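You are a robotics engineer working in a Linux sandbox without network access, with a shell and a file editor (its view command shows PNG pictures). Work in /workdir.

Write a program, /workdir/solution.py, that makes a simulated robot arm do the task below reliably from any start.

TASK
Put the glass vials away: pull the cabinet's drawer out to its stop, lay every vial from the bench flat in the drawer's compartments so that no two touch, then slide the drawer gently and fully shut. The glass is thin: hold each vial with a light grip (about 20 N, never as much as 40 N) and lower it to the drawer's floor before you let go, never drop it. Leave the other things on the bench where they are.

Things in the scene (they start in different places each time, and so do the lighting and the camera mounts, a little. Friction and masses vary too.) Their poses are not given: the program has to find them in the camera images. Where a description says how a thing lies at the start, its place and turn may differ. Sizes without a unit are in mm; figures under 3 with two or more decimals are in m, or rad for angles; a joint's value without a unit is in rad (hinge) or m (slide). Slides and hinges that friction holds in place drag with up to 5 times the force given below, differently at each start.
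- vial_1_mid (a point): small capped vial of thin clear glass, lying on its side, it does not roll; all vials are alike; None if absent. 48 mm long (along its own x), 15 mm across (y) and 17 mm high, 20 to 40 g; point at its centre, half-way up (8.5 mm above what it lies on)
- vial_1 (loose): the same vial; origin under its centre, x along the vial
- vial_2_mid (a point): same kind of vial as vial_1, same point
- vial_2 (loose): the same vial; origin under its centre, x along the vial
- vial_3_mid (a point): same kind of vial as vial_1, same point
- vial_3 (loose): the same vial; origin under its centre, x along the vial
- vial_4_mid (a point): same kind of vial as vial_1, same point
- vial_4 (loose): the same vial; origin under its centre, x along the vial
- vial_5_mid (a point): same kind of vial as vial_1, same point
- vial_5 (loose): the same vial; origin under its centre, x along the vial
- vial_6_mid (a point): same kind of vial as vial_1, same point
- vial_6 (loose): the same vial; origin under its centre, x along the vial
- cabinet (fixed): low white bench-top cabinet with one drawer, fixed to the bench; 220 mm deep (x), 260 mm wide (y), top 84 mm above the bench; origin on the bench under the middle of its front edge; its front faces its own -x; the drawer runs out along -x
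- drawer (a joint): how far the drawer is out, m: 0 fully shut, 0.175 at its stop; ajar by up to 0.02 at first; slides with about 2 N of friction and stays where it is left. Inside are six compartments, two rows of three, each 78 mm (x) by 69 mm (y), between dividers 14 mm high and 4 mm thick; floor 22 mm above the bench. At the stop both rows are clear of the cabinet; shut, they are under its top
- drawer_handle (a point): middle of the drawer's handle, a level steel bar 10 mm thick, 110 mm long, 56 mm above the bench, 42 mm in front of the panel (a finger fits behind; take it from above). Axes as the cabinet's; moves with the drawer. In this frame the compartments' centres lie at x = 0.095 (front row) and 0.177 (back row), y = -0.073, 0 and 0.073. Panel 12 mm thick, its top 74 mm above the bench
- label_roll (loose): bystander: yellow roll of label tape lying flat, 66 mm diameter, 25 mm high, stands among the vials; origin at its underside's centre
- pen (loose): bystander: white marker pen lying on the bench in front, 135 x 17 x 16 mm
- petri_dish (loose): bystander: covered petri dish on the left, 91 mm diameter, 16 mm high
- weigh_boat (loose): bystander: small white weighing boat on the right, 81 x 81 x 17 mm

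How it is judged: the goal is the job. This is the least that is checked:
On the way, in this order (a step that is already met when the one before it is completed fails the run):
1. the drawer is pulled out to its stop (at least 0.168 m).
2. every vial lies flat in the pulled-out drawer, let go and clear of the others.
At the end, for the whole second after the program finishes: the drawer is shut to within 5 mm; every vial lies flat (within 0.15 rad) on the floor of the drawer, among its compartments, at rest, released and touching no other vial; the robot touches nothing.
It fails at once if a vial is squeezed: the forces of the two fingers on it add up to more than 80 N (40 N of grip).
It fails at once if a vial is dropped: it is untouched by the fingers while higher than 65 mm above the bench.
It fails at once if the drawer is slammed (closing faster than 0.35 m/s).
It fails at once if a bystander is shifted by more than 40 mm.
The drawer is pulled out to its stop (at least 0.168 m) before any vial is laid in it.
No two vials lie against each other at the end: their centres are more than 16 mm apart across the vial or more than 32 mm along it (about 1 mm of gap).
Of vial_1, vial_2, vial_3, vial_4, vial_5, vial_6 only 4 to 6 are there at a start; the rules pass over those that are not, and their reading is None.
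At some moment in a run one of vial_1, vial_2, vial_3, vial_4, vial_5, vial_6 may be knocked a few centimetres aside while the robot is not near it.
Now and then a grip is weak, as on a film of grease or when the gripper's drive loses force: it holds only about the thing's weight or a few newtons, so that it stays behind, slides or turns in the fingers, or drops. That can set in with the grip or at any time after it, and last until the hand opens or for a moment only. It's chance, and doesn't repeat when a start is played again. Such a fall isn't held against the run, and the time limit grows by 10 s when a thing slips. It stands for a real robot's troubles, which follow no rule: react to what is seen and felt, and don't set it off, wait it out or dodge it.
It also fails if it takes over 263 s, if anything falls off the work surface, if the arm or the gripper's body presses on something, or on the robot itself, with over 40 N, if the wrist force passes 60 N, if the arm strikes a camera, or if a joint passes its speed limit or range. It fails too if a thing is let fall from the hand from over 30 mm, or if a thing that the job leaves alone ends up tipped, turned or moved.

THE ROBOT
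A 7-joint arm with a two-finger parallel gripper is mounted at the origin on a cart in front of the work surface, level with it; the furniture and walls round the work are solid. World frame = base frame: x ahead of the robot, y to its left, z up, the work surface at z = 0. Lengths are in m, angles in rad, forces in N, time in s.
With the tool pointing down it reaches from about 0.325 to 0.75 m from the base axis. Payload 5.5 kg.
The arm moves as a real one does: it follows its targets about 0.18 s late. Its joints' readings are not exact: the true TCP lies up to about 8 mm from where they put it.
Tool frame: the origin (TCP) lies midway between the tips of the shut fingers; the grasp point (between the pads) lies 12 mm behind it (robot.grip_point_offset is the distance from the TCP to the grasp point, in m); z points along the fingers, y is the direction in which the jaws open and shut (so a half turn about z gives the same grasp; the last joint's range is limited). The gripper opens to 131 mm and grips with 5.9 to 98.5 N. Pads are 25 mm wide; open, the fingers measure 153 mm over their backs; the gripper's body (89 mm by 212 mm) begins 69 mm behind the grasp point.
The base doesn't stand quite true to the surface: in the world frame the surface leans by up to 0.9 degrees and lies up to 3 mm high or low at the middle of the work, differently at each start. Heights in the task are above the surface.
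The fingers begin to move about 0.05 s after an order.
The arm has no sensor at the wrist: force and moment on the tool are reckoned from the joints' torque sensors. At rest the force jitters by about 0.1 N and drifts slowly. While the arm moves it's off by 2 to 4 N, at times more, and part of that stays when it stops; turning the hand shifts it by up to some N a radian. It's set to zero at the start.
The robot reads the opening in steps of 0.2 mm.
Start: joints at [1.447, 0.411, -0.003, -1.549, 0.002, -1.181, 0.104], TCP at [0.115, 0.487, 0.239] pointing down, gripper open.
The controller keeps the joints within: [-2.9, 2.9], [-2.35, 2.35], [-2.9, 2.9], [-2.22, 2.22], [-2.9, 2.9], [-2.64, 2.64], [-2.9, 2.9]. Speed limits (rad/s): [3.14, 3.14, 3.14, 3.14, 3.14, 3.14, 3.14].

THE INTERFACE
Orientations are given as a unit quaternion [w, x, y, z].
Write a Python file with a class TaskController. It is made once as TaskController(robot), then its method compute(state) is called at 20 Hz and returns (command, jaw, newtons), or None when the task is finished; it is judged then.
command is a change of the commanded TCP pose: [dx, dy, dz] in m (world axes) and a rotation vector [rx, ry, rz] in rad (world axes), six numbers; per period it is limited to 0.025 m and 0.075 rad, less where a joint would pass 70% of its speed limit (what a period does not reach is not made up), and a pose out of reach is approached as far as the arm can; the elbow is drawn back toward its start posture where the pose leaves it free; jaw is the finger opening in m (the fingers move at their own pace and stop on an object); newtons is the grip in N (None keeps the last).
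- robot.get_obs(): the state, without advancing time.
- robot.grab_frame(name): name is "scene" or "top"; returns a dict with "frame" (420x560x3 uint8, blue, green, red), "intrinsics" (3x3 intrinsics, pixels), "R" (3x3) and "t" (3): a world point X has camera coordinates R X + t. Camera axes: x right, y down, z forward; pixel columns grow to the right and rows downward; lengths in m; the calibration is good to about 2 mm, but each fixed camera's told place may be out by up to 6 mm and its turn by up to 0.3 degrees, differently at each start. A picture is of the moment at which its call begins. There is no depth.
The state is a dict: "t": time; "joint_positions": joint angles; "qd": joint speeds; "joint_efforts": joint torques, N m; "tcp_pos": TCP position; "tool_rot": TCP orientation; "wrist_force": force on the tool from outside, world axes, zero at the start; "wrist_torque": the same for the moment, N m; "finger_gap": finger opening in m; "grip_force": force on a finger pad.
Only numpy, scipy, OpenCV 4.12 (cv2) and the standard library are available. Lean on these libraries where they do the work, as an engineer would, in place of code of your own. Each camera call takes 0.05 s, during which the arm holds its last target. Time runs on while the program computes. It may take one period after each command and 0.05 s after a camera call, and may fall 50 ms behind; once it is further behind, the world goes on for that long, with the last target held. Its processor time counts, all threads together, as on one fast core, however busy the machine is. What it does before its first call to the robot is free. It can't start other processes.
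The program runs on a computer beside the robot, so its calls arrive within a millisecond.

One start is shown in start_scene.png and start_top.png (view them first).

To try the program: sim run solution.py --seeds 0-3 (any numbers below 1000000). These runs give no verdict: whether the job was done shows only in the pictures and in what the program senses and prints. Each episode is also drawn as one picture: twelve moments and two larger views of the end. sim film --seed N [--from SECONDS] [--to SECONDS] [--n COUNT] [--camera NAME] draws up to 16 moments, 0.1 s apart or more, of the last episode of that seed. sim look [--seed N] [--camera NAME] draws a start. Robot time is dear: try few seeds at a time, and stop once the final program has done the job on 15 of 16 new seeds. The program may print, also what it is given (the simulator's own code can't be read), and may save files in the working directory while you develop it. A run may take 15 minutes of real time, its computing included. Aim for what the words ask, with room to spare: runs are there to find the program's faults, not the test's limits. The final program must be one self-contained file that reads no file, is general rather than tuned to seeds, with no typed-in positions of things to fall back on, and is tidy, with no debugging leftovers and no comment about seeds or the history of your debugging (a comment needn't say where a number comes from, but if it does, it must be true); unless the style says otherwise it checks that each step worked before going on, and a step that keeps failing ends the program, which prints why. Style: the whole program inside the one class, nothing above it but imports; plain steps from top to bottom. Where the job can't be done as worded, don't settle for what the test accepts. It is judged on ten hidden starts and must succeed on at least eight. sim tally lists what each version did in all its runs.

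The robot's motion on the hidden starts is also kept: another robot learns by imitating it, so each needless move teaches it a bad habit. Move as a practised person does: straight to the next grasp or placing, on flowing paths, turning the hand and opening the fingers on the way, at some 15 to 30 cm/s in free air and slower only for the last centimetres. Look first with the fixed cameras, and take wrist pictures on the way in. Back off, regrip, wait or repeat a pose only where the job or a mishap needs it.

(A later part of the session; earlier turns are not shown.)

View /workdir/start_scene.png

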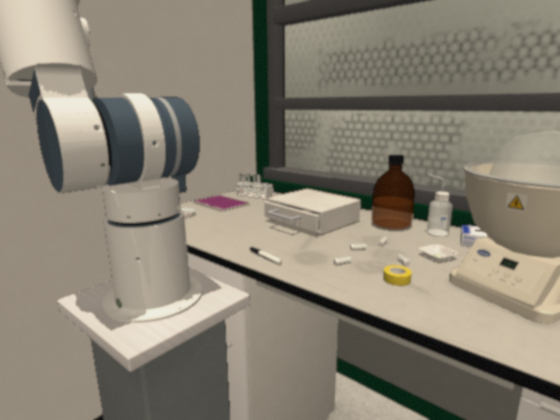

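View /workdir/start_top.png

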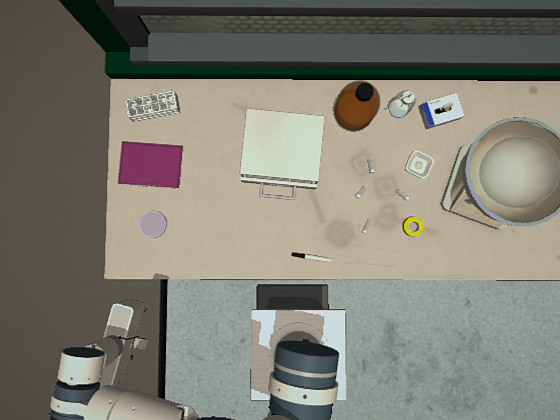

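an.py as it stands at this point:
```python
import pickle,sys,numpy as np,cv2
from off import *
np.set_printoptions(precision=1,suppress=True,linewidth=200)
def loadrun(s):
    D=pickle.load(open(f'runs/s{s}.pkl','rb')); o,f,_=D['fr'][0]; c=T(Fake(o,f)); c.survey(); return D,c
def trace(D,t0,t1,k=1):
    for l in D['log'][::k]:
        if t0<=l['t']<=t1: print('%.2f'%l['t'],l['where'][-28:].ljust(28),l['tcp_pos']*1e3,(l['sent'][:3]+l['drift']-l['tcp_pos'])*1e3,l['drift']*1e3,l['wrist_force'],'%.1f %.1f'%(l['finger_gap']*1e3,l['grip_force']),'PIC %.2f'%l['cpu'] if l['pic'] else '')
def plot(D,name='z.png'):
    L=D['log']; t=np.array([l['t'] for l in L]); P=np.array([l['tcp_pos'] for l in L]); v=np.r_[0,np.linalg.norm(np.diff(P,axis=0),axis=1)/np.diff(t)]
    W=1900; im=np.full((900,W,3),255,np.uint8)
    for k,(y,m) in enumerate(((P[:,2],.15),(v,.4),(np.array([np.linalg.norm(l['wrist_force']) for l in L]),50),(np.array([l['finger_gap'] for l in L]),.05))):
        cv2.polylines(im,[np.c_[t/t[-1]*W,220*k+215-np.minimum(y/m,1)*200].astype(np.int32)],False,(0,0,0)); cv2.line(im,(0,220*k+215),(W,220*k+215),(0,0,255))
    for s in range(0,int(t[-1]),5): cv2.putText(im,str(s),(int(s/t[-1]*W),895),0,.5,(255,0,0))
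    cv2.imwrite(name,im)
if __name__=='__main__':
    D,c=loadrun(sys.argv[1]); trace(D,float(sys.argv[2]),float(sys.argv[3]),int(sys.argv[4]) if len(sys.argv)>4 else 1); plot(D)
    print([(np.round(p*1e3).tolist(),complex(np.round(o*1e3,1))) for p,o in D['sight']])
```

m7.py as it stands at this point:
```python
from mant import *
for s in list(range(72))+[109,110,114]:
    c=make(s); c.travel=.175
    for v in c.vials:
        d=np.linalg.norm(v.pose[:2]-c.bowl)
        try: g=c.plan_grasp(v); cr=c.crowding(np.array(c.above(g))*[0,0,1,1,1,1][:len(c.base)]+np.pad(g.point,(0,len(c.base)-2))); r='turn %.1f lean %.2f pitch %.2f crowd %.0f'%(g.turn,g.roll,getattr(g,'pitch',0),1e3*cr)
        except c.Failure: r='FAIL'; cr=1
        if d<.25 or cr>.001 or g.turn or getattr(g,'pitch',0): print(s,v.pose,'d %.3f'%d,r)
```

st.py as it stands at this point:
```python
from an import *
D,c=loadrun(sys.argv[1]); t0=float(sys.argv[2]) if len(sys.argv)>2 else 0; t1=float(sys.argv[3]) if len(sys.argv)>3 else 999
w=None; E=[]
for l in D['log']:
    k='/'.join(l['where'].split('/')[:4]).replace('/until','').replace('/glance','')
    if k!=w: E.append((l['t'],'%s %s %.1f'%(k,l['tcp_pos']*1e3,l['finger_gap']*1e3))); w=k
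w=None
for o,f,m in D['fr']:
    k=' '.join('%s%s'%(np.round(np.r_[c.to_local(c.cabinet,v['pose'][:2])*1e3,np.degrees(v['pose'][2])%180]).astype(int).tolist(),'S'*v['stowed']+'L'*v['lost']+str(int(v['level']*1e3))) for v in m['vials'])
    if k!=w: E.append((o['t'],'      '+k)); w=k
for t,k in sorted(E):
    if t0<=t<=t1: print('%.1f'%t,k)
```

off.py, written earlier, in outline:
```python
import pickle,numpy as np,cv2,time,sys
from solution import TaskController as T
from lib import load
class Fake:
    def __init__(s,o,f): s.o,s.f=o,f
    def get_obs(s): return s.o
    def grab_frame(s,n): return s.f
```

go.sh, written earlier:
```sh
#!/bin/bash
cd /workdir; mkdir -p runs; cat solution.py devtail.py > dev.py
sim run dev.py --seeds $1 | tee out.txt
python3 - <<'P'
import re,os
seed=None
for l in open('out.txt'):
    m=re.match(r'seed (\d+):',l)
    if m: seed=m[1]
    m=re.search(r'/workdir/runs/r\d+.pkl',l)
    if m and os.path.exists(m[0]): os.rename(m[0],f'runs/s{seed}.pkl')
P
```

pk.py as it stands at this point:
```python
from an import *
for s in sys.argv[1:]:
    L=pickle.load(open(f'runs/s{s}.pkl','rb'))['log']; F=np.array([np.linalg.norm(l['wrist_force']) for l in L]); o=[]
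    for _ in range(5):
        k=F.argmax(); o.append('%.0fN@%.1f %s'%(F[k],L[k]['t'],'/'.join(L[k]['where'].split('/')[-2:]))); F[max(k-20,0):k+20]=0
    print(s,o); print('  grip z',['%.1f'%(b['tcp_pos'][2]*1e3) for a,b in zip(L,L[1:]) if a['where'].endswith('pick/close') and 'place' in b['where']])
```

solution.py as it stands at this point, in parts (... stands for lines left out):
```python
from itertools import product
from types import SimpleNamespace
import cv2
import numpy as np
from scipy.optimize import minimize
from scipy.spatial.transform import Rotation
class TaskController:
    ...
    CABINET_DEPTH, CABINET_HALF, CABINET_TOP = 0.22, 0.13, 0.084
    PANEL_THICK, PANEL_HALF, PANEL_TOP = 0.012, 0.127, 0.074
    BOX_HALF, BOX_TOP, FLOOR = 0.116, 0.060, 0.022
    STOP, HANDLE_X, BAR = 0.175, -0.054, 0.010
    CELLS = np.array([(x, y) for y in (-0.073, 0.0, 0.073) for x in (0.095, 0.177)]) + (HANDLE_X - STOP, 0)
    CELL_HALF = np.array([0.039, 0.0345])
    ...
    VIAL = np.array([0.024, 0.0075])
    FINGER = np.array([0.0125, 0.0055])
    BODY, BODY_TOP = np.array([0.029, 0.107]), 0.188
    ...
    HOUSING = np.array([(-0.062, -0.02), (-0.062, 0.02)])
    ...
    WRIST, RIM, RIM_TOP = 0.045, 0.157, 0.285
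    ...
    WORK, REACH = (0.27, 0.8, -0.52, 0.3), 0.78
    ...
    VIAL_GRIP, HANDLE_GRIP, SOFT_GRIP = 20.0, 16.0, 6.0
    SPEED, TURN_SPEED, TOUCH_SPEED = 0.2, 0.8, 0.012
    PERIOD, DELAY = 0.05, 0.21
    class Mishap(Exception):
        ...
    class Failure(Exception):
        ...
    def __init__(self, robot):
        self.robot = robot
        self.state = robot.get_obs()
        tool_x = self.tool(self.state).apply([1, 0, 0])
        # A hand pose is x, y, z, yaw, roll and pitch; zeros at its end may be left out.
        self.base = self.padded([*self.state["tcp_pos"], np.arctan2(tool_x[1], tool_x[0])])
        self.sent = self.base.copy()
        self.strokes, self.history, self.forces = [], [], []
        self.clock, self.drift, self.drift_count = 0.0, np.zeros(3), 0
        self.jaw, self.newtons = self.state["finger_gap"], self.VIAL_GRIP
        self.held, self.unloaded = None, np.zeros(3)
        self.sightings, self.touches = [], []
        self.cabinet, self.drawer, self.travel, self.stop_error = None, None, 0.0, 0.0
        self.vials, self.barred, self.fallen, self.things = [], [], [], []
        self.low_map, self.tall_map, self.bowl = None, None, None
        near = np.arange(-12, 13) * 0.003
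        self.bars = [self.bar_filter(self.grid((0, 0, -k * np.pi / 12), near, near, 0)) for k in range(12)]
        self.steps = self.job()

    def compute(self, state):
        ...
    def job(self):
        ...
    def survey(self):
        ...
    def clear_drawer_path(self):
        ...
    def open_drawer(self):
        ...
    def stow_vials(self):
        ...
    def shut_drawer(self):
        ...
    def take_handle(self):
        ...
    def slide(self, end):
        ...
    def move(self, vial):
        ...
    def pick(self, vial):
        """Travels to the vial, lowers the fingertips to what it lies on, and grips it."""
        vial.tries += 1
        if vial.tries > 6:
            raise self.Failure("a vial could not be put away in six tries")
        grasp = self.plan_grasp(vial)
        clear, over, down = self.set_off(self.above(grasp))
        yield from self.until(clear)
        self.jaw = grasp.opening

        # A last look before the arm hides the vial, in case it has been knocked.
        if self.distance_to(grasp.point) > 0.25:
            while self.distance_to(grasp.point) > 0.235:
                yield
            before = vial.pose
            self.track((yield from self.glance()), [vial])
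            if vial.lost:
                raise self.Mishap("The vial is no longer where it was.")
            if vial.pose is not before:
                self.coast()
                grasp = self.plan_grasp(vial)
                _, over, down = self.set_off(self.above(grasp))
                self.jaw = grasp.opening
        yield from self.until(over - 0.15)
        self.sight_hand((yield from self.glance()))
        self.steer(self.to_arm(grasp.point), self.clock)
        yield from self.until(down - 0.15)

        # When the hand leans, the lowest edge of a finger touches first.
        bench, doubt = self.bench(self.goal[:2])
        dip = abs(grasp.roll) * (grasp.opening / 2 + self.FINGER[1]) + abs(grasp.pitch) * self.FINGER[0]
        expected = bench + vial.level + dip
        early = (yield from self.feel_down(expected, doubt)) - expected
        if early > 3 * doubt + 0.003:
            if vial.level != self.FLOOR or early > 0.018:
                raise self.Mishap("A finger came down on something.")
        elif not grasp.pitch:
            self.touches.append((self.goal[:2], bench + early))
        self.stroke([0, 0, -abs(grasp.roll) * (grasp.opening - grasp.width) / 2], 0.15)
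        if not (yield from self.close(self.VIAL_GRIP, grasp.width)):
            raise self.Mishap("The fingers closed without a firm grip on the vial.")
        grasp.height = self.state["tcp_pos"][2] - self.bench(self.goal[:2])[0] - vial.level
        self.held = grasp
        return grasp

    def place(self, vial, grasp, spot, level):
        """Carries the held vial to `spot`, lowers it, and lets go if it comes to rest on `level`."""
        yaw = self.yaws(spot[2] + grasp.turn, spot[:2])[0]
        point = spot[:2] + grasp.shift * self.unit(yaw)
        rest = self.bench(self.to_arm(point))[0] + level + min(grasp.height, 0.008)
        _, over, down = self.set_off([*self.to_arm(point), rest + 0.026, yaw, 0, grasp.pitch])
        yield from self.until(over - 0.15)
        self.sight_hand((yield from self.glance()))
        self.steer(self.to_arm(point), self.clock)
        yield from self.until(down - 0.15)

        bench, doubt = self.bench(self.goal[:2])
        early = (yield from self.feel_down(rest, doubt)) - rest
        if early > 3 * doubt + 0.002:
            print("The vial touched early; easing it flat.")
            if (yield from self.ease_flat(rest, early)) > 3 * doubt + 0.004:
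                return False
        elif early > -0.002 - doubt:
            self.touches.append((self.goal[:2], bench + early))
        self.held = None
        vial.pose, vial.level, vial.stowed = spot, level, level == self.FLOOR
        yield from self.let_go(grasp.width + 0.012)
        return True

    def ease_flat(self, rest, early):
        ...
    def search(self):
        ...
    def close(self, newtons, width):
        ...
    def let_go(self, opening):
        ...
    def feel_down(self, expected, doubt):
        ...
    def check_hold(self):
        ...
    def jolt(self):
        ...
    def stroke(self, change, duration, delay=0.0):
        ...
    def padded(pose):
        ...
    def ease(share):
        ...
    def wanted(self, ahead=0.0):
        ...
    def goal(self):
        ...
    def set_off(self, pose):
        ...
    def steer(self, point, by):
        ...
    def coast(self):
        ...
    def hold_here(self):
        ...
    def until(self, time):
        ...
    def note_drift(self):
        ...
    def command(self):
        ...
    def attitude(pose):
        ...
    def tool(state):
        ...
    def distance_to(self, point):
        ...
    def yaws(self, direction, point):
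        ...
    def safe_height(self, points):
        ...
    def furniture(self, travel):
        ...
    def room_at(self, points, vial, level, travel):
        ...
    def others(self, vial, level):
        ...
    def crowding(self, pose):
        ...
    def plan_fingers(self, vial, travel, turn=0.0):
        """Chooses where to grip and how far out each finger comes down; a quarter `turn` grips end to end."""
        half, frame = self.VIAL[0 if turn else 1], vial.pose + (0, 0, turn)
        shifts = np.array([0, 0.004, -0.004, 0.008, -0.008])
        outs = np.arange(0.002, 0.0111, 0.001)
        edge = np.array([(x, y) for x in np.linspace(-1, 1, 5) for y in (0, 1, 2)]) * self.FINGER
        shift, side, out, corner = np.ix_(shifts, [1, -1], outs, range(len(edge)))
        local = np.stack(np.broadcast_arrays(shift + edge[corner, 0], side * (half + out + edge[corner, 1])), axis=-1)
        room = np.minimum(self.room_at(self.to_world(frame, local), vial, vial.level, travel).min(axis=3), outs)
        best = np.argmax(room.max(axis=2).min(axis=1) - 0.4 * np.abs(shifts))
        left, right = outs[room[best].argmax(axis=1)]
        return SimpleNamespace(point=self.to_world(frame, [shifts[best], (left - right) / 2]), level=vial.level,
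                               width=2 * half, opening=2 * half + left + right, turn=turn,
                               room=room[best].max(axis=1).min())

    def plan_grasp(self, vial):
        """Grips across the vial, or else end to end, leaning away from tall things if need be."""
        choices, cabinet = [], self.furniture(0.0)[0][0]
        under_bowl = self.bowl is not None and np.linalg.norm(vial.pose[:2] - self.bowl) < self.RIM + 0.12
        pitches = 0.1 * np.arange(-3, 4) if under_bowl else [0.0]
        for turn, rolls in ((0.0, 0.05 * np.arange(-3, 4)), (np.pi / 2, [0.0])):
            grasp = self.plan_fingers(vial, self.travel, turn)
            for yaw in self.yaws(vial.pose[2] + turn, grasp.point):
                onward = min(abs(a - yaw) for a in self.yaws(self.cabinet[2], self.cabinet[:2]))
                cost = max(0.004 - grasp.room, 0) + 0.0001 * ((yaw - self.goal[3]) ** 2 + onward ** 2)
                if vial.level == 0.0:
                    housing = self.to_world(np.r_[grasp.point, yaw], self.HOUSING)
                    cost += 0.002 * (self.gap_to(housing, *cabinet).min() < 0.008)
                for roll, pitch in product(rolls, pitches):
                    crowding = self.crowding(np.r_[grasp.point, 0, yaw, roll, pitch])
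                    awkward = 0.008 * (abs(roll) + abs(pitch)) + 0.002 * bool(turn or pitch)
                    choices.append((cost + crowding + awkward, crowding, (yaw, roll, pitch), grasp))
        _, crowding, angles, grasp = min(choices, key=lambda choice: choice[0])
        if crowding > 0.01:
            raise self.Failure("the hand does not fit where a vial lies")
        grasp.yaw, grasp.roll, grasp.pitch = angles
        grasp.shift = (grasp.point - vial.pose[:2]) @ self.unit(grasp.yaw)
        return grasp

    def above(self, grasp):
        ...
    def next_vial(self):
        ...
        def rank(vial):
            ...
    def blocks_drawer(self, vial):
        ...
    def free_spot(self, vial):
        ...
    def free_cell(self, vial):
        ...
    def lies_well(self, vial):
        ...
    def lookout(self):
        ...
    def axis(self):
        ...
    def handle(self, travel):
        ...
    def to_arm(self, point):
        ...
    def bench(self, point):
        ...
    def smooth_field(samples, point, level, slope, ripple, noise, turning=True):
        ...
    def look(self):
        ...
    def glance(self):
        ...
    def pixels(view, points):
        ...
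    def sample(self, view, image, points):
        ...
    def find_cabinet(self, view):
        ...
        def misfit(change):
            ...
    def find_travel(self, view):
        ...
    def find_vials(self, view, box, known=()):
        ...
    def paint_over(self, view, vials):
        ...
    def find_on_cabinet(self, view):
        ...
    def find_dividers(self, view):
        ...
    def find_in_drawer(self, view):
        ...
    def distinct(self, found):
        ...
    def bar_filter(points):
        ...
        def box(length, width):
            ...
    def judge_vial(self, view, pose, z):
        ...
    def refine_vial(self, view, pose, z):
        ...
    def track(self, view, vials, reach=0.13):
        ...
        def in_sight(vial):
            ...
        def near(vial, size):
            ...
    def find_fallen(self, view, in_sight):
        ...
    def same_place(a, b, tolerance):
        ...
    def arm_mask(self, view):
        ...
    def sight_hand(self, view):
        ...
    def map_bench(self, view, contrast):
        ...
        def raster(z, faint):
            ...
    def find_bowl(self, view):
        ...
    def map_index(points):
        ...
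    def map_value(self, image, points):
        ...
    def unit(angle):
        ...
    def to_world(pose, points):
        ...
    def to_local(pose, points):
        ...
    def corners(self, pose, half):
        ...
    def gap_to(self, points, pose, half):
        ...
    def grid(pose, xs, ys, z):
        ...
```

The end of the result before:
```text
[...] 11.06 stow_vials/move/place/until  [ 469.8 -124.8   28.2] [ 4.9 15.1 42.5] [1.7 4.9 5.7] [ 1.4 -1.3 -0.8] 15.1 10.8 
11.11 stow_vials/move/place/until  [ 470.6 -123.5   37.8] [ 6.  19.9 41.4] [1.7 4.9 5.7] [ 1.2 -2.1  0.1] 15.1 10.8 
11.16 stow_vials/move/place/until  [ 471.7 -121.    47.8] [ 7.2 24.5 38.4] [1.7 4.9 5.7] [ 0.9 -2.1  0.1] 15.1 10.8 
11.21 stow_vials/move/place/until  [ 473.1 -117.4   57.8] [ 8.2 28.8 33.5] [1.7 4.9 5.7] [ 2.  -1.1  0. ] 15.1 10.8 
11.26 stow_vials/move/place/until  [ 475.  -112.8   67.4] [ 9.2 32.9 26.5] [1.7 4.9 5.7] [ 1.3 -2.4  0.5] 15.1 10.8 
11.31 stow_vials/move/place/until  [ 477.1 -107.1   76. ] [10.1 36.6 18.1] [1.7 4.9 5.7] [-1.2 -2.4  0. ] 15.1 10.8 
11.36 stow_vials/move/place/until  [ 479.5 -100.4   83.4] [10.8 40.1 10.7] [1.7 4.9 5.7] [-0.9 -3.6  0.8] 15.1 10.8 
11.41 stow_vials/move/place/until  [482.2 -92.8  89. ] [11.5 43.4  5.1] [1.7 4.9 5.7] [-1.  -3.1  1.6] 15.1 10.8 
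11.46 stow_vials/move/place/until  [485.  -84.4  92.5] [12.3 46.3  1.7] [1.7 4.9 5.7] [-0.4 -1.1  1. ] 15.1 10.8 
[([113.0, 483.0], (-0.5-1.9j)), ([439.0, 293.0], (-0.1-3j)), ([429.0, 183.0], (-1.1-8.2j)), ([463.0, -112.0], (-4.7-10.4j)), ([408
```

```bash
cd /workdir && export OMP_NUM_THREADS=1; python3 an.py 40 47.9 48.7 | cut -c1-130 | head -20; python3 an.py 115 19.7 20.6 | cut -c1-130 | head -20; python3 - <<'P'
from an import *
from types import SimpleNamespace as NS
D,c=loadrun(40); c.travel=.175
o,f,m=D['fr'][-1]; c.robot=Fake(o,f); v=c.look(); vial=NS(**m['vials'][-1]); vial.lost=False; c.vials=[vial]; gr=c.plan_grasp(vial); print(gr,vial.pose*1e3)
p=vial.pose[:2]; g=c.grid((*p,0),np.arange(.12,-.12,-.0003),np.arange(.12,-.12,-.0003),.012); im=c.sample(v,f['frame'],g)
im[np.abs(c.map_value(c.low_map,g[...,:2]))<.0025]//=2
pl=lambda P:((.12-(P-p)[:,::-1])/.0003).astype(np.int32)
for sd in(1,-1): cv2.polylines(im,[pl(c.to_world(np.r_[gr.point,gr.yaw],[(x,sd*(gr.opening/2+y)) for x,y in((-.0125,0),(.0125,0),(.0125,.011),(-.0125,.011))]))],True,(0,140,0))
cv2.imwrite('z1.png',im)
P
sim film --seed 40 --from 48.4 --to 48.6 --n 2 --camera scene | awk '{print $2}' | xargs -I{} python3 -c "
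import cv2,numpy as np
a=cv2.imread('{}')[130:330,400:600]; cv2.imwrite('z.png',np.hstack([cv2.imread('z1.png')[:800],cv2.resize(a,(800,800),interpolation=2)]))"
```

View /workdir/z.png

```text
47.95 stow_vials/move/pick/until   [ 505.8 -458.9   81.1] [  2.2  -5.4 -28.3] [ 0.8 -0.2  0.2] [ 1.5 -4.9  0.9] 28.0 0.0 
48.00 stow_vials/move/pick/until   [ 505.5 -460.5   73.4] [  2.5  -3.7 -26.1] [ 0.8 -0.2  0.2] [-2.  -3.3 -0.4] 28.0 0.0 
48.05 stow_vials/move/pick/until   [ 506.2 -462.1   67.4] [  1.8  -2.2 -24.6] [ 0.8 -0.2  0.2] [-1.  -2.8  0.6] 28.0 0.0 
48.10 ow_vials/move/pick/feel_down [ 507.9 -463.7   61.8] [  0.1  -0.6 -23.5] [ 0.8 -0.2  0.2] [ 0.9 -2.  -0.2] 28.0 0.0 
48.15 ow_vials/move/pick/feel_down [ 509.1 -464.3   56. ] [ -1.1   0.  -20.7] [ 0.8 -0.2  0.2] [ 0.1 -0.7 -1. ] 28.0 0.0 
48.20 ow_vials/move/pick/feel_down [ 510.2 -465.    51. ] [ -2.2   0.8 -17.3] [ 0.8 -0.2  0.2] [ 0.9 -1.5  0.7] 28.0 0.0 
48.25 ow_vials/move/pick/feel_down [ 510.4 -465.1   46.2] [ -2.4   0.8 -13.8] [ 0.8 -0.2  0.2] [ 0.8 -1.5  0.6] 28.0 0.0 
48.30 ow_vials/move/pick/feel_down [ 509.8 -464.6   41.3] [ -1.9   0.3 -10.4] [ 0.8 -0.2  0.2] [ 1.2 -0.1  0.6] 28.0 0.0 
48.35 ow_vials/move/pick/feel_down [ 509.2 -464.1   37.6] [-1.2 -0.2 -8. ] [ 0.8 -0.2  0.2] [ 0.6  0.2 -0.2] 28.0 0.0 
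48.40 ow_vials/move/pick/feel_down [ 509.  -464.2   35.2] [-1.  -0.1  6. ] [ 0.8 -0.2  0.2] [-0.9  2.1  7.2] 28.0 4.0 
48.45 ow_vials/move/pick/feel_down [ 509.2 -464.4   34.7] [-1.2  0.2  6.5] [ 0.8 -0.2  0.2] [-4.8  9.4 19.1] 28.0 9.8 
48.50 ow_vials/move/pick/feel_down [ 509.3 -464.5   34.5] [-1.3  0.2  6.7] [ 0.8 -0.2  0.2] [-6.6 11.1 25.7] 28.0 13.5 
48.55 ow_vials/move/pick/feel_down [ 509.3 -464.5   34.5] [-1.3  0.2  6.7] [ 0.8 -0.2  0.2] [-4.8  8.7 21. ] 28.0 10.7 
48.60 stow_vials/move/let_go       [ 509.1 -464.3   34.9] [-1.1 -0.   6.3] [ 0.8 -0.2  0.2] [0.6 2.2 6.1] 28.0 2.7 
48.65 stow_vials/move/let_go       [ 508.8 -464.1   35.5] [-0.8 -0.2  5.7] [ 0.8 -0.2  0.2] [0.5 0.3 1.3] 28.0 0.1 
48.70 stow_vials/move/search/until [ 508.2 -463.7   36. ] [-0.4 -0.1  6.8] [ 0.8 -0.2  0.2] [0.1 0.3 0.3] 32.3 0.0 
[([114.0, 487.0], (-5.2-9j)), ([387.0, 228.0], (-8.6-9.8j)), ([374.0, 115.0], (-9.4-14.1j)), ([451.0, -90.0], (-11.8-10.8j)), ([48
19.71 ow_vials/move/pick/feel_down [ 398.3 -153.4    0.1] [-0.2  0.1 -3. ] [1.6 4.1 5.5] [2.9 1.4 2.6] 37.0 0.6 
19.76 ow_vials/move/pick/feel_down [ 398.3 -153.4    0. ] [-0.2  0.1  6. ] [1.6 4.1 5.5] [ 1.7  5.4 22.2] 37.0 10.6 
19.81 ow_vials/move/pick/feel_down [ 398.3 -153.4   -0. ] [-0.2  0.2  6.1] [1.6 4.1 5.5] [-1.4  8.3 35.5] 37.0 16.9 
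19.86 ow_vials/move/pick/feel_down [ 398.3 -153.4   -0. ] [-0.2  0.1  6. ] [1.6 4.1 5.5] [-2.4  7.9 34.7] 37.0 16.5 
19.91 ow_vials/move/pick/feel_down [ 398.3 -153.4    0.1] [-0.2  0.2  6. ] [1.6 4.1 5.5] [ 1.   3.8 15.2] 37.0 6.8 
19.96 stow_vials/move/pick/close   [ 397.9 -153.3    0.5] [ 0.3 -0.   3.6] [1.6 4.1 5.5] [2.6 1.5 0.8] 37.0 0.0 
20.01 stow_vials/move/pick/close   [ 397.3 -153.2    1.6] [ 0.8 -0.1  0.5] [1.6 4.1 5.5] [2.3 1.5 0.7] 37.0 0.0 
20.06 stow_vials/move/pick/close   [ 397.4 -153.2    2.4] [ 0.7 -0.1 -0.4] [1.6 4.1 5.5] [2.8 1.4 0.6] 31.8 0.0 
20.11 stow_vials/move/pick/close   [ 397.6 -153.3    2.8] [ 0.5  0.  -0.8] [1.6 4.1 5.5] [3.2 1.  1.1] 22.5 0.0 
20.16 stow_vials/move/pick/close   [ 397.7 -153.2    2.8] [ 0.4 -0.  -0.8] [1.6 4.1 5.5] [3.1 1.4 0.7] 14.8 20.0 
20.21 stow_vials/move/place/until  [ 397.7 -153.2    3. ] [ 0.4 -0.1  0.5] [1.6 4.1 5.5] [2.3 1.6 1. ] 14.8 20.0 
20.26 stow_vials/move/place/until  [ 398.  -153.2    3.2] [ 0.2 -0.   4.4] [1.6 4.1 5.5] [2.4 1.1 1.1] 14.8 20.0 
20.31 stow_vials/move/place/until  [ 398.2 -153.3    3.4] [-0.1  0.  10.5] [1.6 4.1 5.5] [2.2 0.9 1.2] 14.8 20.0 
20.36 stow_vials/move/place/until  [ 398.6 -153.5    3.7] [-0.5  0.2 18.2] [1.6 4.1 5.5] [2.4 1.1 1. ] 14.8 11.3 
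20.41 stow_vials/move/place/until  [ 398.5 -153.4    4.1] [-0.2  0.8 27. ] [1.6 4.1 5.5] [ 2.4  0.4 -0.3] 15.1 8.7 
20.46 stow_vials/move/place/until  [ 396.6 -152.9    6.3] [ 2.2  2.2 34.7] [1.6 4.1 5.5] [ 2.5  0.8 -1. ] 15.1 8.4 
20.51 stow_vials/move/place/until  [ 395.7 -152.8   11.5] [ 4.   5.2 39.7] [1.6 4.1 5.5] [ 2.7  0.6 -2. ] 15.1 8.4 
20.56 stow_vials/move/place/until  [ 396.3 -152.9   19. ] [ 4.6  9.6 42.1] [1.6 4.1 5.5] [ 1.4  0.2 -1.1] 15.1 8.4 
[([113.0, 483.0], (-0.5-1.9j)), ([439.0, 293.0], (-0.1-3j)), ([429.0, 183.0], (-1.1-8.2j)), ([463.0, -112.0], (-4.7-10.4j)), ([408
namespace(point=array([ 0.5, -0.5]), level=0.0, width=np.float64(0.015), opening=np.float64(0.028000000000000004), turn=0.0, room=np.float64(0.002), yaw=np.float64(-0.43359877559829885), roll=np.float64(0.0), pitch=np.float64(0.30000000000000004), shift=np.float64(-0.008000000000000012)) [ 500.4 -479.6 2708. ]
```

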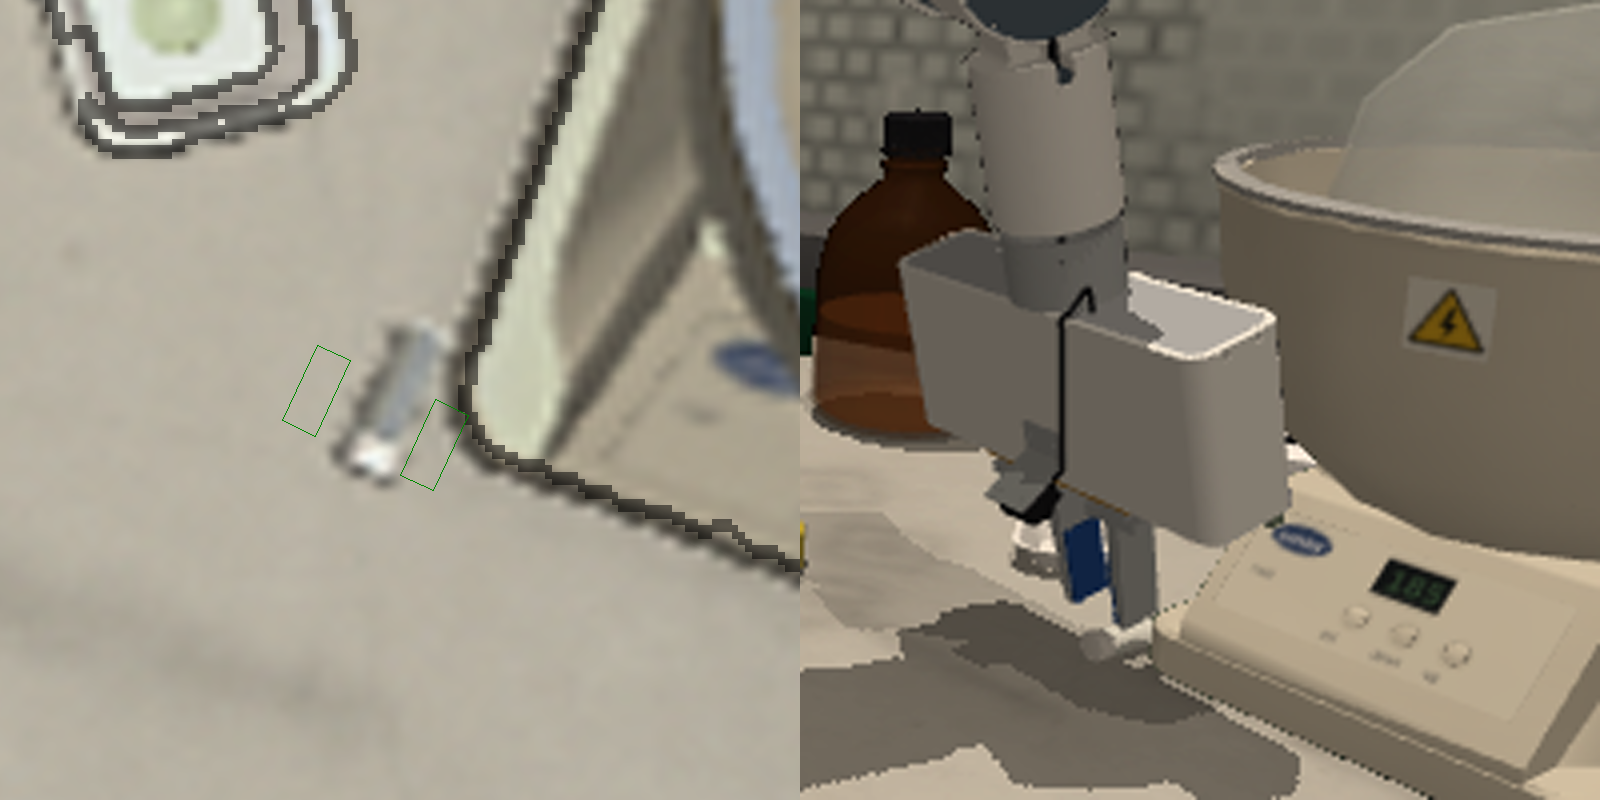

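```bash
cd /workdir && export OMP_NUM_THREADS=1; python3 - <<'P'
s=open('solution.py').read()
def rep(a,b,n=1):
    global s
    assert s.count(a)==n,(a,s.count(a))
    s=s.replace(a,b)
rep("self.sightings, self.touches = [], []","self.sightings, self.touches, self.bumped = [], [], []")
rep('''                raise self.Mishap("A finger came down on something.")''','''                self.bumped.append(grasp)
                raise self.Mishap("A finger came down on something.")''')
rep('''            grasp = self.plan_fingers(vial, self.travel, turn)
            for yaw''','''            grasp = self.plan_fingers(vial, self.travel, turn)
            bumps = sum(old.turn == turn and np.linalg.norm(old.point - grasp.point) < 0.006 for old in self.bumped)
            cramped = 3 * max(0.004 - grasp.room, 0) + 0.006 * bumps
            for yaw''')
rep("cost = max(0.004 - grasp.room, 0) + 0.0001","cost = cramped + 0.0001")
rep("        elif early > -0.002 - doubt:\n",'''        elif early > -0.002 - doubt and self.state["grip_force"] > 0.8 * self.VIAL_GRIP:\n''')
rep('''choices.append((cost + crowding + awkward, crowding, (yaw, roll, pitch), grasp))
        _, crowding, angles, grasp = min(choices, key=lambda choice: choice[0])
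        if crowding > 0.01:
            raise self.Failure("the hand does not fit where a vial lies")
''','''if crowding < 0.01:
                        choices.append((cost + crowding + awkward, (yaw, roll, pitch), grasp))
        if not choices:
            raise self.Failure("the hand does not fit where a vial lies")
        _, angles, grasp = min(choices, key=lambda choice: choice[0])
''')
open('solution.py','w').write(s)
P
python3 - <<'P'
from an import *
from types import SimpleNamespace as NS
import itertools
for s in (114,40,115):
    L=pickle.load(open(f'runs/s{s}.pkl','rb'))['log']
    print(s,'min grip per carry',[round(min(l['grip_force'] for l in g),1) for k,g in itertools.groupby(L,lambda l:'place' in l['where'] and 'let_go' not in l['where']) if k])
D,c=loadrun(40); c.travel=.175; vial=NS(**D['fr'][-1][2]['vials'][-1]); vial.lost=False; c.vials=[vial]; g=c.plan_grasp(vial); print(g,c.crowding(np.r_[g.point,0,g.yaw,g.roll,g.pitch]))
P
awk 'length>120' solution.py; python3 m7.py | grep -v "turn 0.0"; python3 m4.py; ./go.sh 40 | grep -v drawn; python3 pk.py 40; python3 st.py 40 45
```

```text
114 min grip per carry [19.9, 19.9, 20.0, 20.0, 20.0, 20.0]
40 min grip per carry [20.0, 20.0, 20.0, 20.0, 20.0]
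115 min grip per carry [10.8, 8.4, 19.9, 19.2, 5.0, 19.9]
namespace(point=array([ 0.5, -0.5]), level=0.0, width=np.float64(0.015), opening=np.float64(0.028000000000000004), turn=0.0, room=np.float64(0.002), yaw=np.float64(-0.43359877559829885), roll=np.float64(0.0), pitch=np.float64(0.30000000000000004), shift=np.float64(-0.008000000000000012)) 0.004
5 [ 0.525 -0.391  0.524] d 0.242 turn 1.6 lean 0.00 pitch 0.00 crowd 0
6 [ 0.675 -0.236  1.773] d 0.409 turn 1.6 lean 0.00 pitch 0.00 crowd 0
10 [ 0.693 -0.142  1.249] d 0.494 turn 1.6 lean 0.00 pitch 0.00 crowd 0
12 [ 0.514 -0.024  2.85 ] d 0.604 turn 1.6 lean 0.00 pitch 0.00 crowd 0
14 [ 0.696 -0.121  0.755] d 0.515 turn 1.6 lean 0.00 pitch 0.00 crowd 0
17 [ 0.485 -0.033  2.416] d 0.602 turn 1.6 lean 0.00 pitch 0.00 crowd 0
27 [ 0.713 -0.08   1.219] d 0.570 turn 1.6 lean 0.00 pitch 0.00 crowd 0
56 [ 0.475 -0.44   0.665] d 0.226 turn 1.6 lean 0.00 pitch 0.00 crowd 0
57 [ 0.578 -0.433  2.88 ] d 0.195 turn 1.6 lean 0.00 pitch 0.10 crowd 0
63 [ 0.674 -0.116  0.845] d 0.532 turn 1.6 lean 0.00 pitch 0.00 crowd 0
114 [ 0.566 -0.411  0.292] d 0.221 turn 1.6 lean 0.00 pitch 0.00 crowd 0
0 2 [ 0.683 -0.286  1.725] pitch 0.0 turn 0.0 lean 0.05 at 0 in 6 out 6
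0 3 [ 0.684 -0.29   2.201] pitch 0.0 turn 0.0 lean 0.00 at 0 in 8 out 9
5 2 [ 0.646 -0.175  0.002] pitch 0.0 turn 1.6 lean 0.00 at 8 in 8 out 8
unreachable 14 2 [ 0.724 -0.16   0.89 ]
unreachable 14 3 [ 0.724 -0.155  0.579]
19 3 [ 0.677 -0.152  0.758] pitch 0.0 turn 0.0 lean -0.15 at 0 in 0 out 4
unreachable 33 3 [ 0.732 -0.247  1.21 ]
36 2 [ 0.554 -0.38   1.84 ] pitch -0.3 turn 1.6 lean 0.00 at 10 in 10 out 10
38 2 [ 0.66  -0.195  3.13 ] pitch 0.0 turn 1.6 lean 0.00 at 8 in 8 out 8
38 3 [ 0.657 -0.195  3.212] pitch 0.0 turn 1.6 lean 0.00 at 4 in 4 out 4
46 2 [ 0.682 -0.271  2.367] pitch 0.0 turn 0.0 lean 0.15 at 0 in 4 out 0
47 2 [ 0.713 -0.171  0.585] pitch 0.0 turn 0.0 lean -0.10 at 4 in 4 out 5
1072 3 103
seed 40: ran (77.98 s, 0.13 s of it while the program computed)
  peaks (forces smoothed over 0.04 s; joint_speed as a share of its limit): {'wrist_N': 41.83, 'joint_speed': 0.4}
  printed:
    48.63 A finger came down on something.
    53.83 A finger came down on something.
    58.83 force /workdir/runs/r1799234859826.pkl stow_vials/move/pick/feel_down
    58.88 force /workdir/runs/r1799234859826.pkl stow_vials/move/pick/feel_down
    59.03 A finger came down on something.
    64.18 A finger came down on something.
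    69.38 A finger came down on something.
    74.38 force /workdir/runs/r1799234859826.pkl stow_vials/move/pick/feel_down
    74.58 A finger came down on something.
    76.58 Stopped: a vial could not be put away in six tries
    76.58 /workdir/runs/r1799234859826.pkl stop_error 3.5 touch [2.5, -0.5, 1.2, 0.4, 1.9, 0.7, 3.8, 1.3, 4.8, 0.7] sight 10
1 run
40 ['45N@58.9 pick/feel_down', '37N@74.4 pick/feel_down', '32N@69.2 pick/feel_down', '30N@9.6 pick/feel_down', '30N@33.2 pick/feel_down']
  grip z ['4.0', '1.7', '2.8', '6.0', '6.5']
45.1       [-134, 73, 174]S22 [-134, 0, 174]S22 [-52, 0, 174]S22 [-52, 73, 174]S22 [-52, -73, 174]S22 [-29, -569, 155]0
45.1 stow_vials/move/pick [545.2  28.1  23.2] 24.6
48.1 stow_vials/move/pick/feel_down [ 507.9 -463.7   61.8] 28.0
48.6 stow_vials/move/let_go [ 509.1 -464.3   34.9] 28.0
48.7 stow_vials/move/search [ 508.2 -463.7   36. ] 32.3
49.3       [-134, 73, 174]S22 [-134, 0, 174]S22 [-52, 0, 174]S22 [-52, 73, 174]S22 [-52, -73, 174]S22 [-29, -569, 155]L0
50.6       [-134, 73, 174]S22 [-134, 0, 174]S22 [-52, 0, 174]S22 [-52, 73, 174]S22 [-52, -73, 174]S22 [-29, -570, 155]0
50.6 stow_vials/move/pick [ 411.1 -132.2  112.1] 35.9
53.3 stow_vials/move/pick/feel_down [ 504.7 -465.2   61.6] 28.0
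53.8 stow_vials/move/let_go [ 508.5 -465.5   35.5] 28.0
53.9 stow_vials/move/search [ 509.5 -462.8   36.1] 32.3
54.5       [-134, 73, 174]S22 [-134, 0, 174]S22 [-52, 0, 174]S22 [-52, 73, 174]S22 [-52, -73, 174]S22 [-29, -570, 155]L0
55.8       [-134, 73, 174]S22 [-134, 0, 174]S22 [-52, 0, 174]S22 [-52, 73, 174]S22 [-52, -73, 174]S22 [-29, -569, 155]0
55.8 stow_vials/move/pick [ 413.2 -133.   113.2] 35.9
58.4 stow_vials/move/pick/feel_down [ 504.  -464.    67.2] 28.0
59.0 stow_vials/move/let_go [ 508.6 -464.8   35.2] 28.0
59.1 stow_vials/move/search [ 508.9 -462.9   35.5] 32.3
59.7       [-134, 73, 174]S22 [-134, 0, 174]S22 [-52, 0, 174]S22 [-52, 73, 174]S22 [-52, -73, 174]S22 [-29, -569, 155]L0
61.0       [-134, 73, 174]S22 [-134, 0, 174]S22 [-52, 0, 174]S22 [-52, 73, 174]S22 [-52, -73, 174]S22 [-30, -570, 157]0
61.0 stow_vials/move/pick [ 413.  -132.2  113.2] 35.9
63.7 stow_vials/move/pick/feel_down [ 505.1 -464.4   60.5] 28.0
64.2 stow_vials/move/let_go [ 509.  -465.6   35.4] 28.0
64.3 stow_vials/move/search [ 507.5 -462.6   35.5] 32.3
64.9       [-134, 73, 174]S22 [-134, 0, 174]S22 [-52, 0, 174]S22 [-52, 73, 174]S22 [-52, -73, 174]S22 [-30, -570, 157]L0
66.2       [-134, 73, 174]S22 [-134, 0, 174]S22 [-52, 0, 174]S22 [-52, 73, 174]S22 [-52, -73, 174]S22 [-29, -570, 155]0
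66.2 stow_vials/move/pick [ 412.5 -132.4  113.3] 35.9
68.8 stow_vials/move/pick/feel_down [ 504.4 -465.1   61.3] 28.0
69.4 stow_vials/move/let_go [ 508.2 -465.3   35.4] 28.0
69.5 stow_vials/move/search [ 509.  -462.9   36. ] 32.3
70.1       [-134, 73, 174]S22 [-134, 0, 174]S22 [-52, 0, 174]S22 [-52, 73, 174]S22 [-52, -73, 174]S22 [-29, -570, 155]L0
71.4       [-134, 73, 174]S22 [-134, 0, 174]S22 [-52, 0, 174]S22 [-52, 73, 174]S22 [-52, -73, 174]S22 [-29, -569, 155]0
71.4 stow_vials/move/pick [ 412.9 -133.   113.2] 35.9
74.0 stow_vials/move/pick/feel_down [ 504.8 -464.1   66.9] 28.0
74.6 stow_vials/move/let_go [ 509.  -464.7   35.5] 28.0
74.7 stow_vials/move/search [ 507.9 -462.3   35.4] 32.3
75.3       [-134, 73, 174]S22 [-134, 0, 174]S22 [-52, 0, 174]S22 [-52, 73, 174]S22 [-52, -73, 174]S22 [-29, -569, 155]L0
76.6       [-134, 73, 174]S22 [-134, 0, 174]S22 [-52, 0, 174]S22 [-52, 73, 174]S22 [-52, -73, 174]S22 [-29, -570, 157]0
76.6  [ 431.7 -135.4  113.3] 35.9
```

```bash
cd /workdir && export OMP_NUM_THREADS=1; cat > e40.py <<'P'
from an import *
from types import SimpleNamespace as NS
D,c=loadrun(40); c.travel=.175; vial=NS(**D['fr'][-1][2]['vials'][-1]); vial.lost=False; c.vials=[vial]
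g=c.plan_fingers(vial,.175,np.pi/2); print('room',g.room); B,M=c.bowl,c.tall_map
for yaw in c.yaws(vial.pose[2]+np.pi/2,g.point):
    for name,b,m in(('rim',B,M*0+1),('foot',None,M)):
        c.bowl,c.tall_map=b,m; print('%.2f'%yaw,name,np.array([c.crowding(np.r_[g.point,0,yaw,0,p]) for p in .1*np.arange(-3,4)])*1e3)
c.bowl,c.tall_map=B,M; print(c.plan_grasp(vial))
P
python3 e40.py
```

```text
room 0.008787600323557854
1.17 rim [ 22.3  39.1  55.8  72.4  88.8 104.8 120.1]
1.17 foot [22.4 30.  31.2 29.6 29.6 38.4 47.2]
-1.97 rim [120.1 104.8  88.8  72.4  55.8  39.1  22.3]
-1.97 foot [47.2 38.4 29.6 21.2 12.4  4.   0. ]
Traceback (most recent call last):
  File "/workdir/e40.py", line 8, in <module>
    c.bowl,c.tall_map=B,M; print(c.plan_grasp(vial))
                                 ~~~~~~~~~~~~^^^^^^
  File "/workdir/solution.py", line 586, in plan_grasp
    raise self.Failure("the hand does not fit where a vial lies")
solution.TaskController.Failure: the hand does not fit where a vial lies
```

```bash
cd /workdir && export OMP_NUM_THREADS=1; python3 - <<'P'
s=open('solution.py').read()
def rep(a,b,n=1):
    global s
    assert s.count(a)==n,(a,s.count(a))
    s=s.replace(a,b)
rep('''            bumps = sum(old.turn == turn and np.linalg.norm(old.point - grasp.point) < 0.006 for old in self.bumped)
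            cramped = 3 * max(0.004 - grasp.room, 0) + 0.006 * bumps
''','')
rep("cost = cramped + 0.0001","cost = max(0.004 - grasp.room, 0) + 0.0001")
rep("np.array([0, 0.004, -0.004, 0.008, -0.008])","0.004 * (np.arange(-2, 3) if turn else np.arange(-4, 5))")
rep('''        best = np.argmax(room.max(axis=2).min(axis=1) - 0.4 * np.abs(shifts))
''','''        for along, across in (self.to_local(frame, old.point) for old in self.bumped if old.turn == turn):
            room[(np.abs(shifts - along) < 0.003) & (abs(across) < 0.008)] -= 0.004
        best = np.argmax(room.max(axis=2).min(axis=1) - 0.4 * np.abs(shifts))
''')
open('solution.py','w').write(s)
P
cat > e40.py <<'P'
from an import *
from types import SimpleNamespace as NS
D,c=loadrun(40); c.travel=.175
for k in (-1,-4,-8,-12):
    vial=NS(**D['fr'][k][2]['vials'][-1]); vial.lost=False; c.vials=[vial]; c.bumped=[]
    for _ in range(3):
        try: g=c.plan_grasp(vial)
        except c.Failure: print('fail'); break
        print('shift %.0f room %.1f open %.0f roll %.2f pitch %.1f crowd %.0f'%(g.shift*1e3,g.room*1e3,g.opening*1e3,g.roll,g.pitch,1e3*c.crowding(np.r_[g.point,0,g.yaw,g.roll,g.pitch])),end=' | '); c.bumped.append(g)
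    print()
from off import make
S=[]
for s in range(72):
    c=make(s); c.travel=.175; S+=[abs(round(c.plan_grasp(v).shift*1e3)) for v in c.vials]
print(np.unique(S,return_counts=True))
P
python3 e40.py; python3 m4.py
```

```text
shift -16 room 4.4 open 31 roll 0.00 pitch 0.3 crowd 0 | shift -12 room 2.0 open 29 roll -0.15 pitch 0.3 crowd 0 | fail

shift -16 room 5.6 open 32 roll 0.00 pitch 0.3 crowd 0 | shift -8 room 2.0 open 28 roll 0.00 pitch 0.3 crowd 4 | shift -12 room 2.8 open 29 roll 0.00 pitch 0.3 crowd 0 | 
shift -16 room 5.6 open 32 roll 0.00 pitch 0.3 crowd 0 | shift -8 room 2.0 open 28 roll 0.00 pitch 0.3 crowd 4 | shift -12 room 2.8 open 29 roll 0.00 pitch 0.3 crowd 0 | 
shift -8 room 2.0 open 28 roll 0.00 pitch 0.3 crowd 4 | shift -12 room 2.8 open 29 roll 0.00 pitch 0.3 crowd 0 | shift -16 room 4.4 open 31 roll 0.00 pitch 0.3 crowd 0 | 
(array([ 0,  4,  8, 16]), array([361,   1,   3,   1]))
0 2 [ 0.683 -0.286  1.725] pitch 0.0 turn 0.0 lean 0.05 at 0 in 6 out 6
0 3 [ 0.684 -0.29   2.201] pitch 0.0 turn 0.0 lean 0.00 at 0 in 8 out 9
5 2 [ 0.646 -0.175  0.002] pitch 0.0 turn 1.6 lean 0.00 at 8 in 8 out 8
unreachable 14 2 [ 0.724 -0.16   0.89 ]
unreachable 14 3 [ 0.724 -0.155  0.579]
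19 3 [ 0.677 -0.152  0.758] pitch 0.0 turn 0.0 lean -0.15 at 0 in 0 out 4
unreachable 33 3 [ 0.732 -0.247  1.21 ]
38 2 [ 0.66  -0.195  3.13 ] pitch 0.0 turn 1.6 lean 0.00 at 8 in 8 out 8
38 3 [ 0.657 -0.195  3.212] pitch 0.0 turn 1.6 lean 0.00 at 4 in 4 out 4
46 2 [ 0.682 -0.271  2.367] pitch 0.0 turn 0.0 lean 0.15 at 0 in 4 out 0
47 2 [ 0.713 -0.171  0.585] pitch 0.0 turn 0.0 lean -0.10 at 4 in 4 out 5
1072 3 73
```

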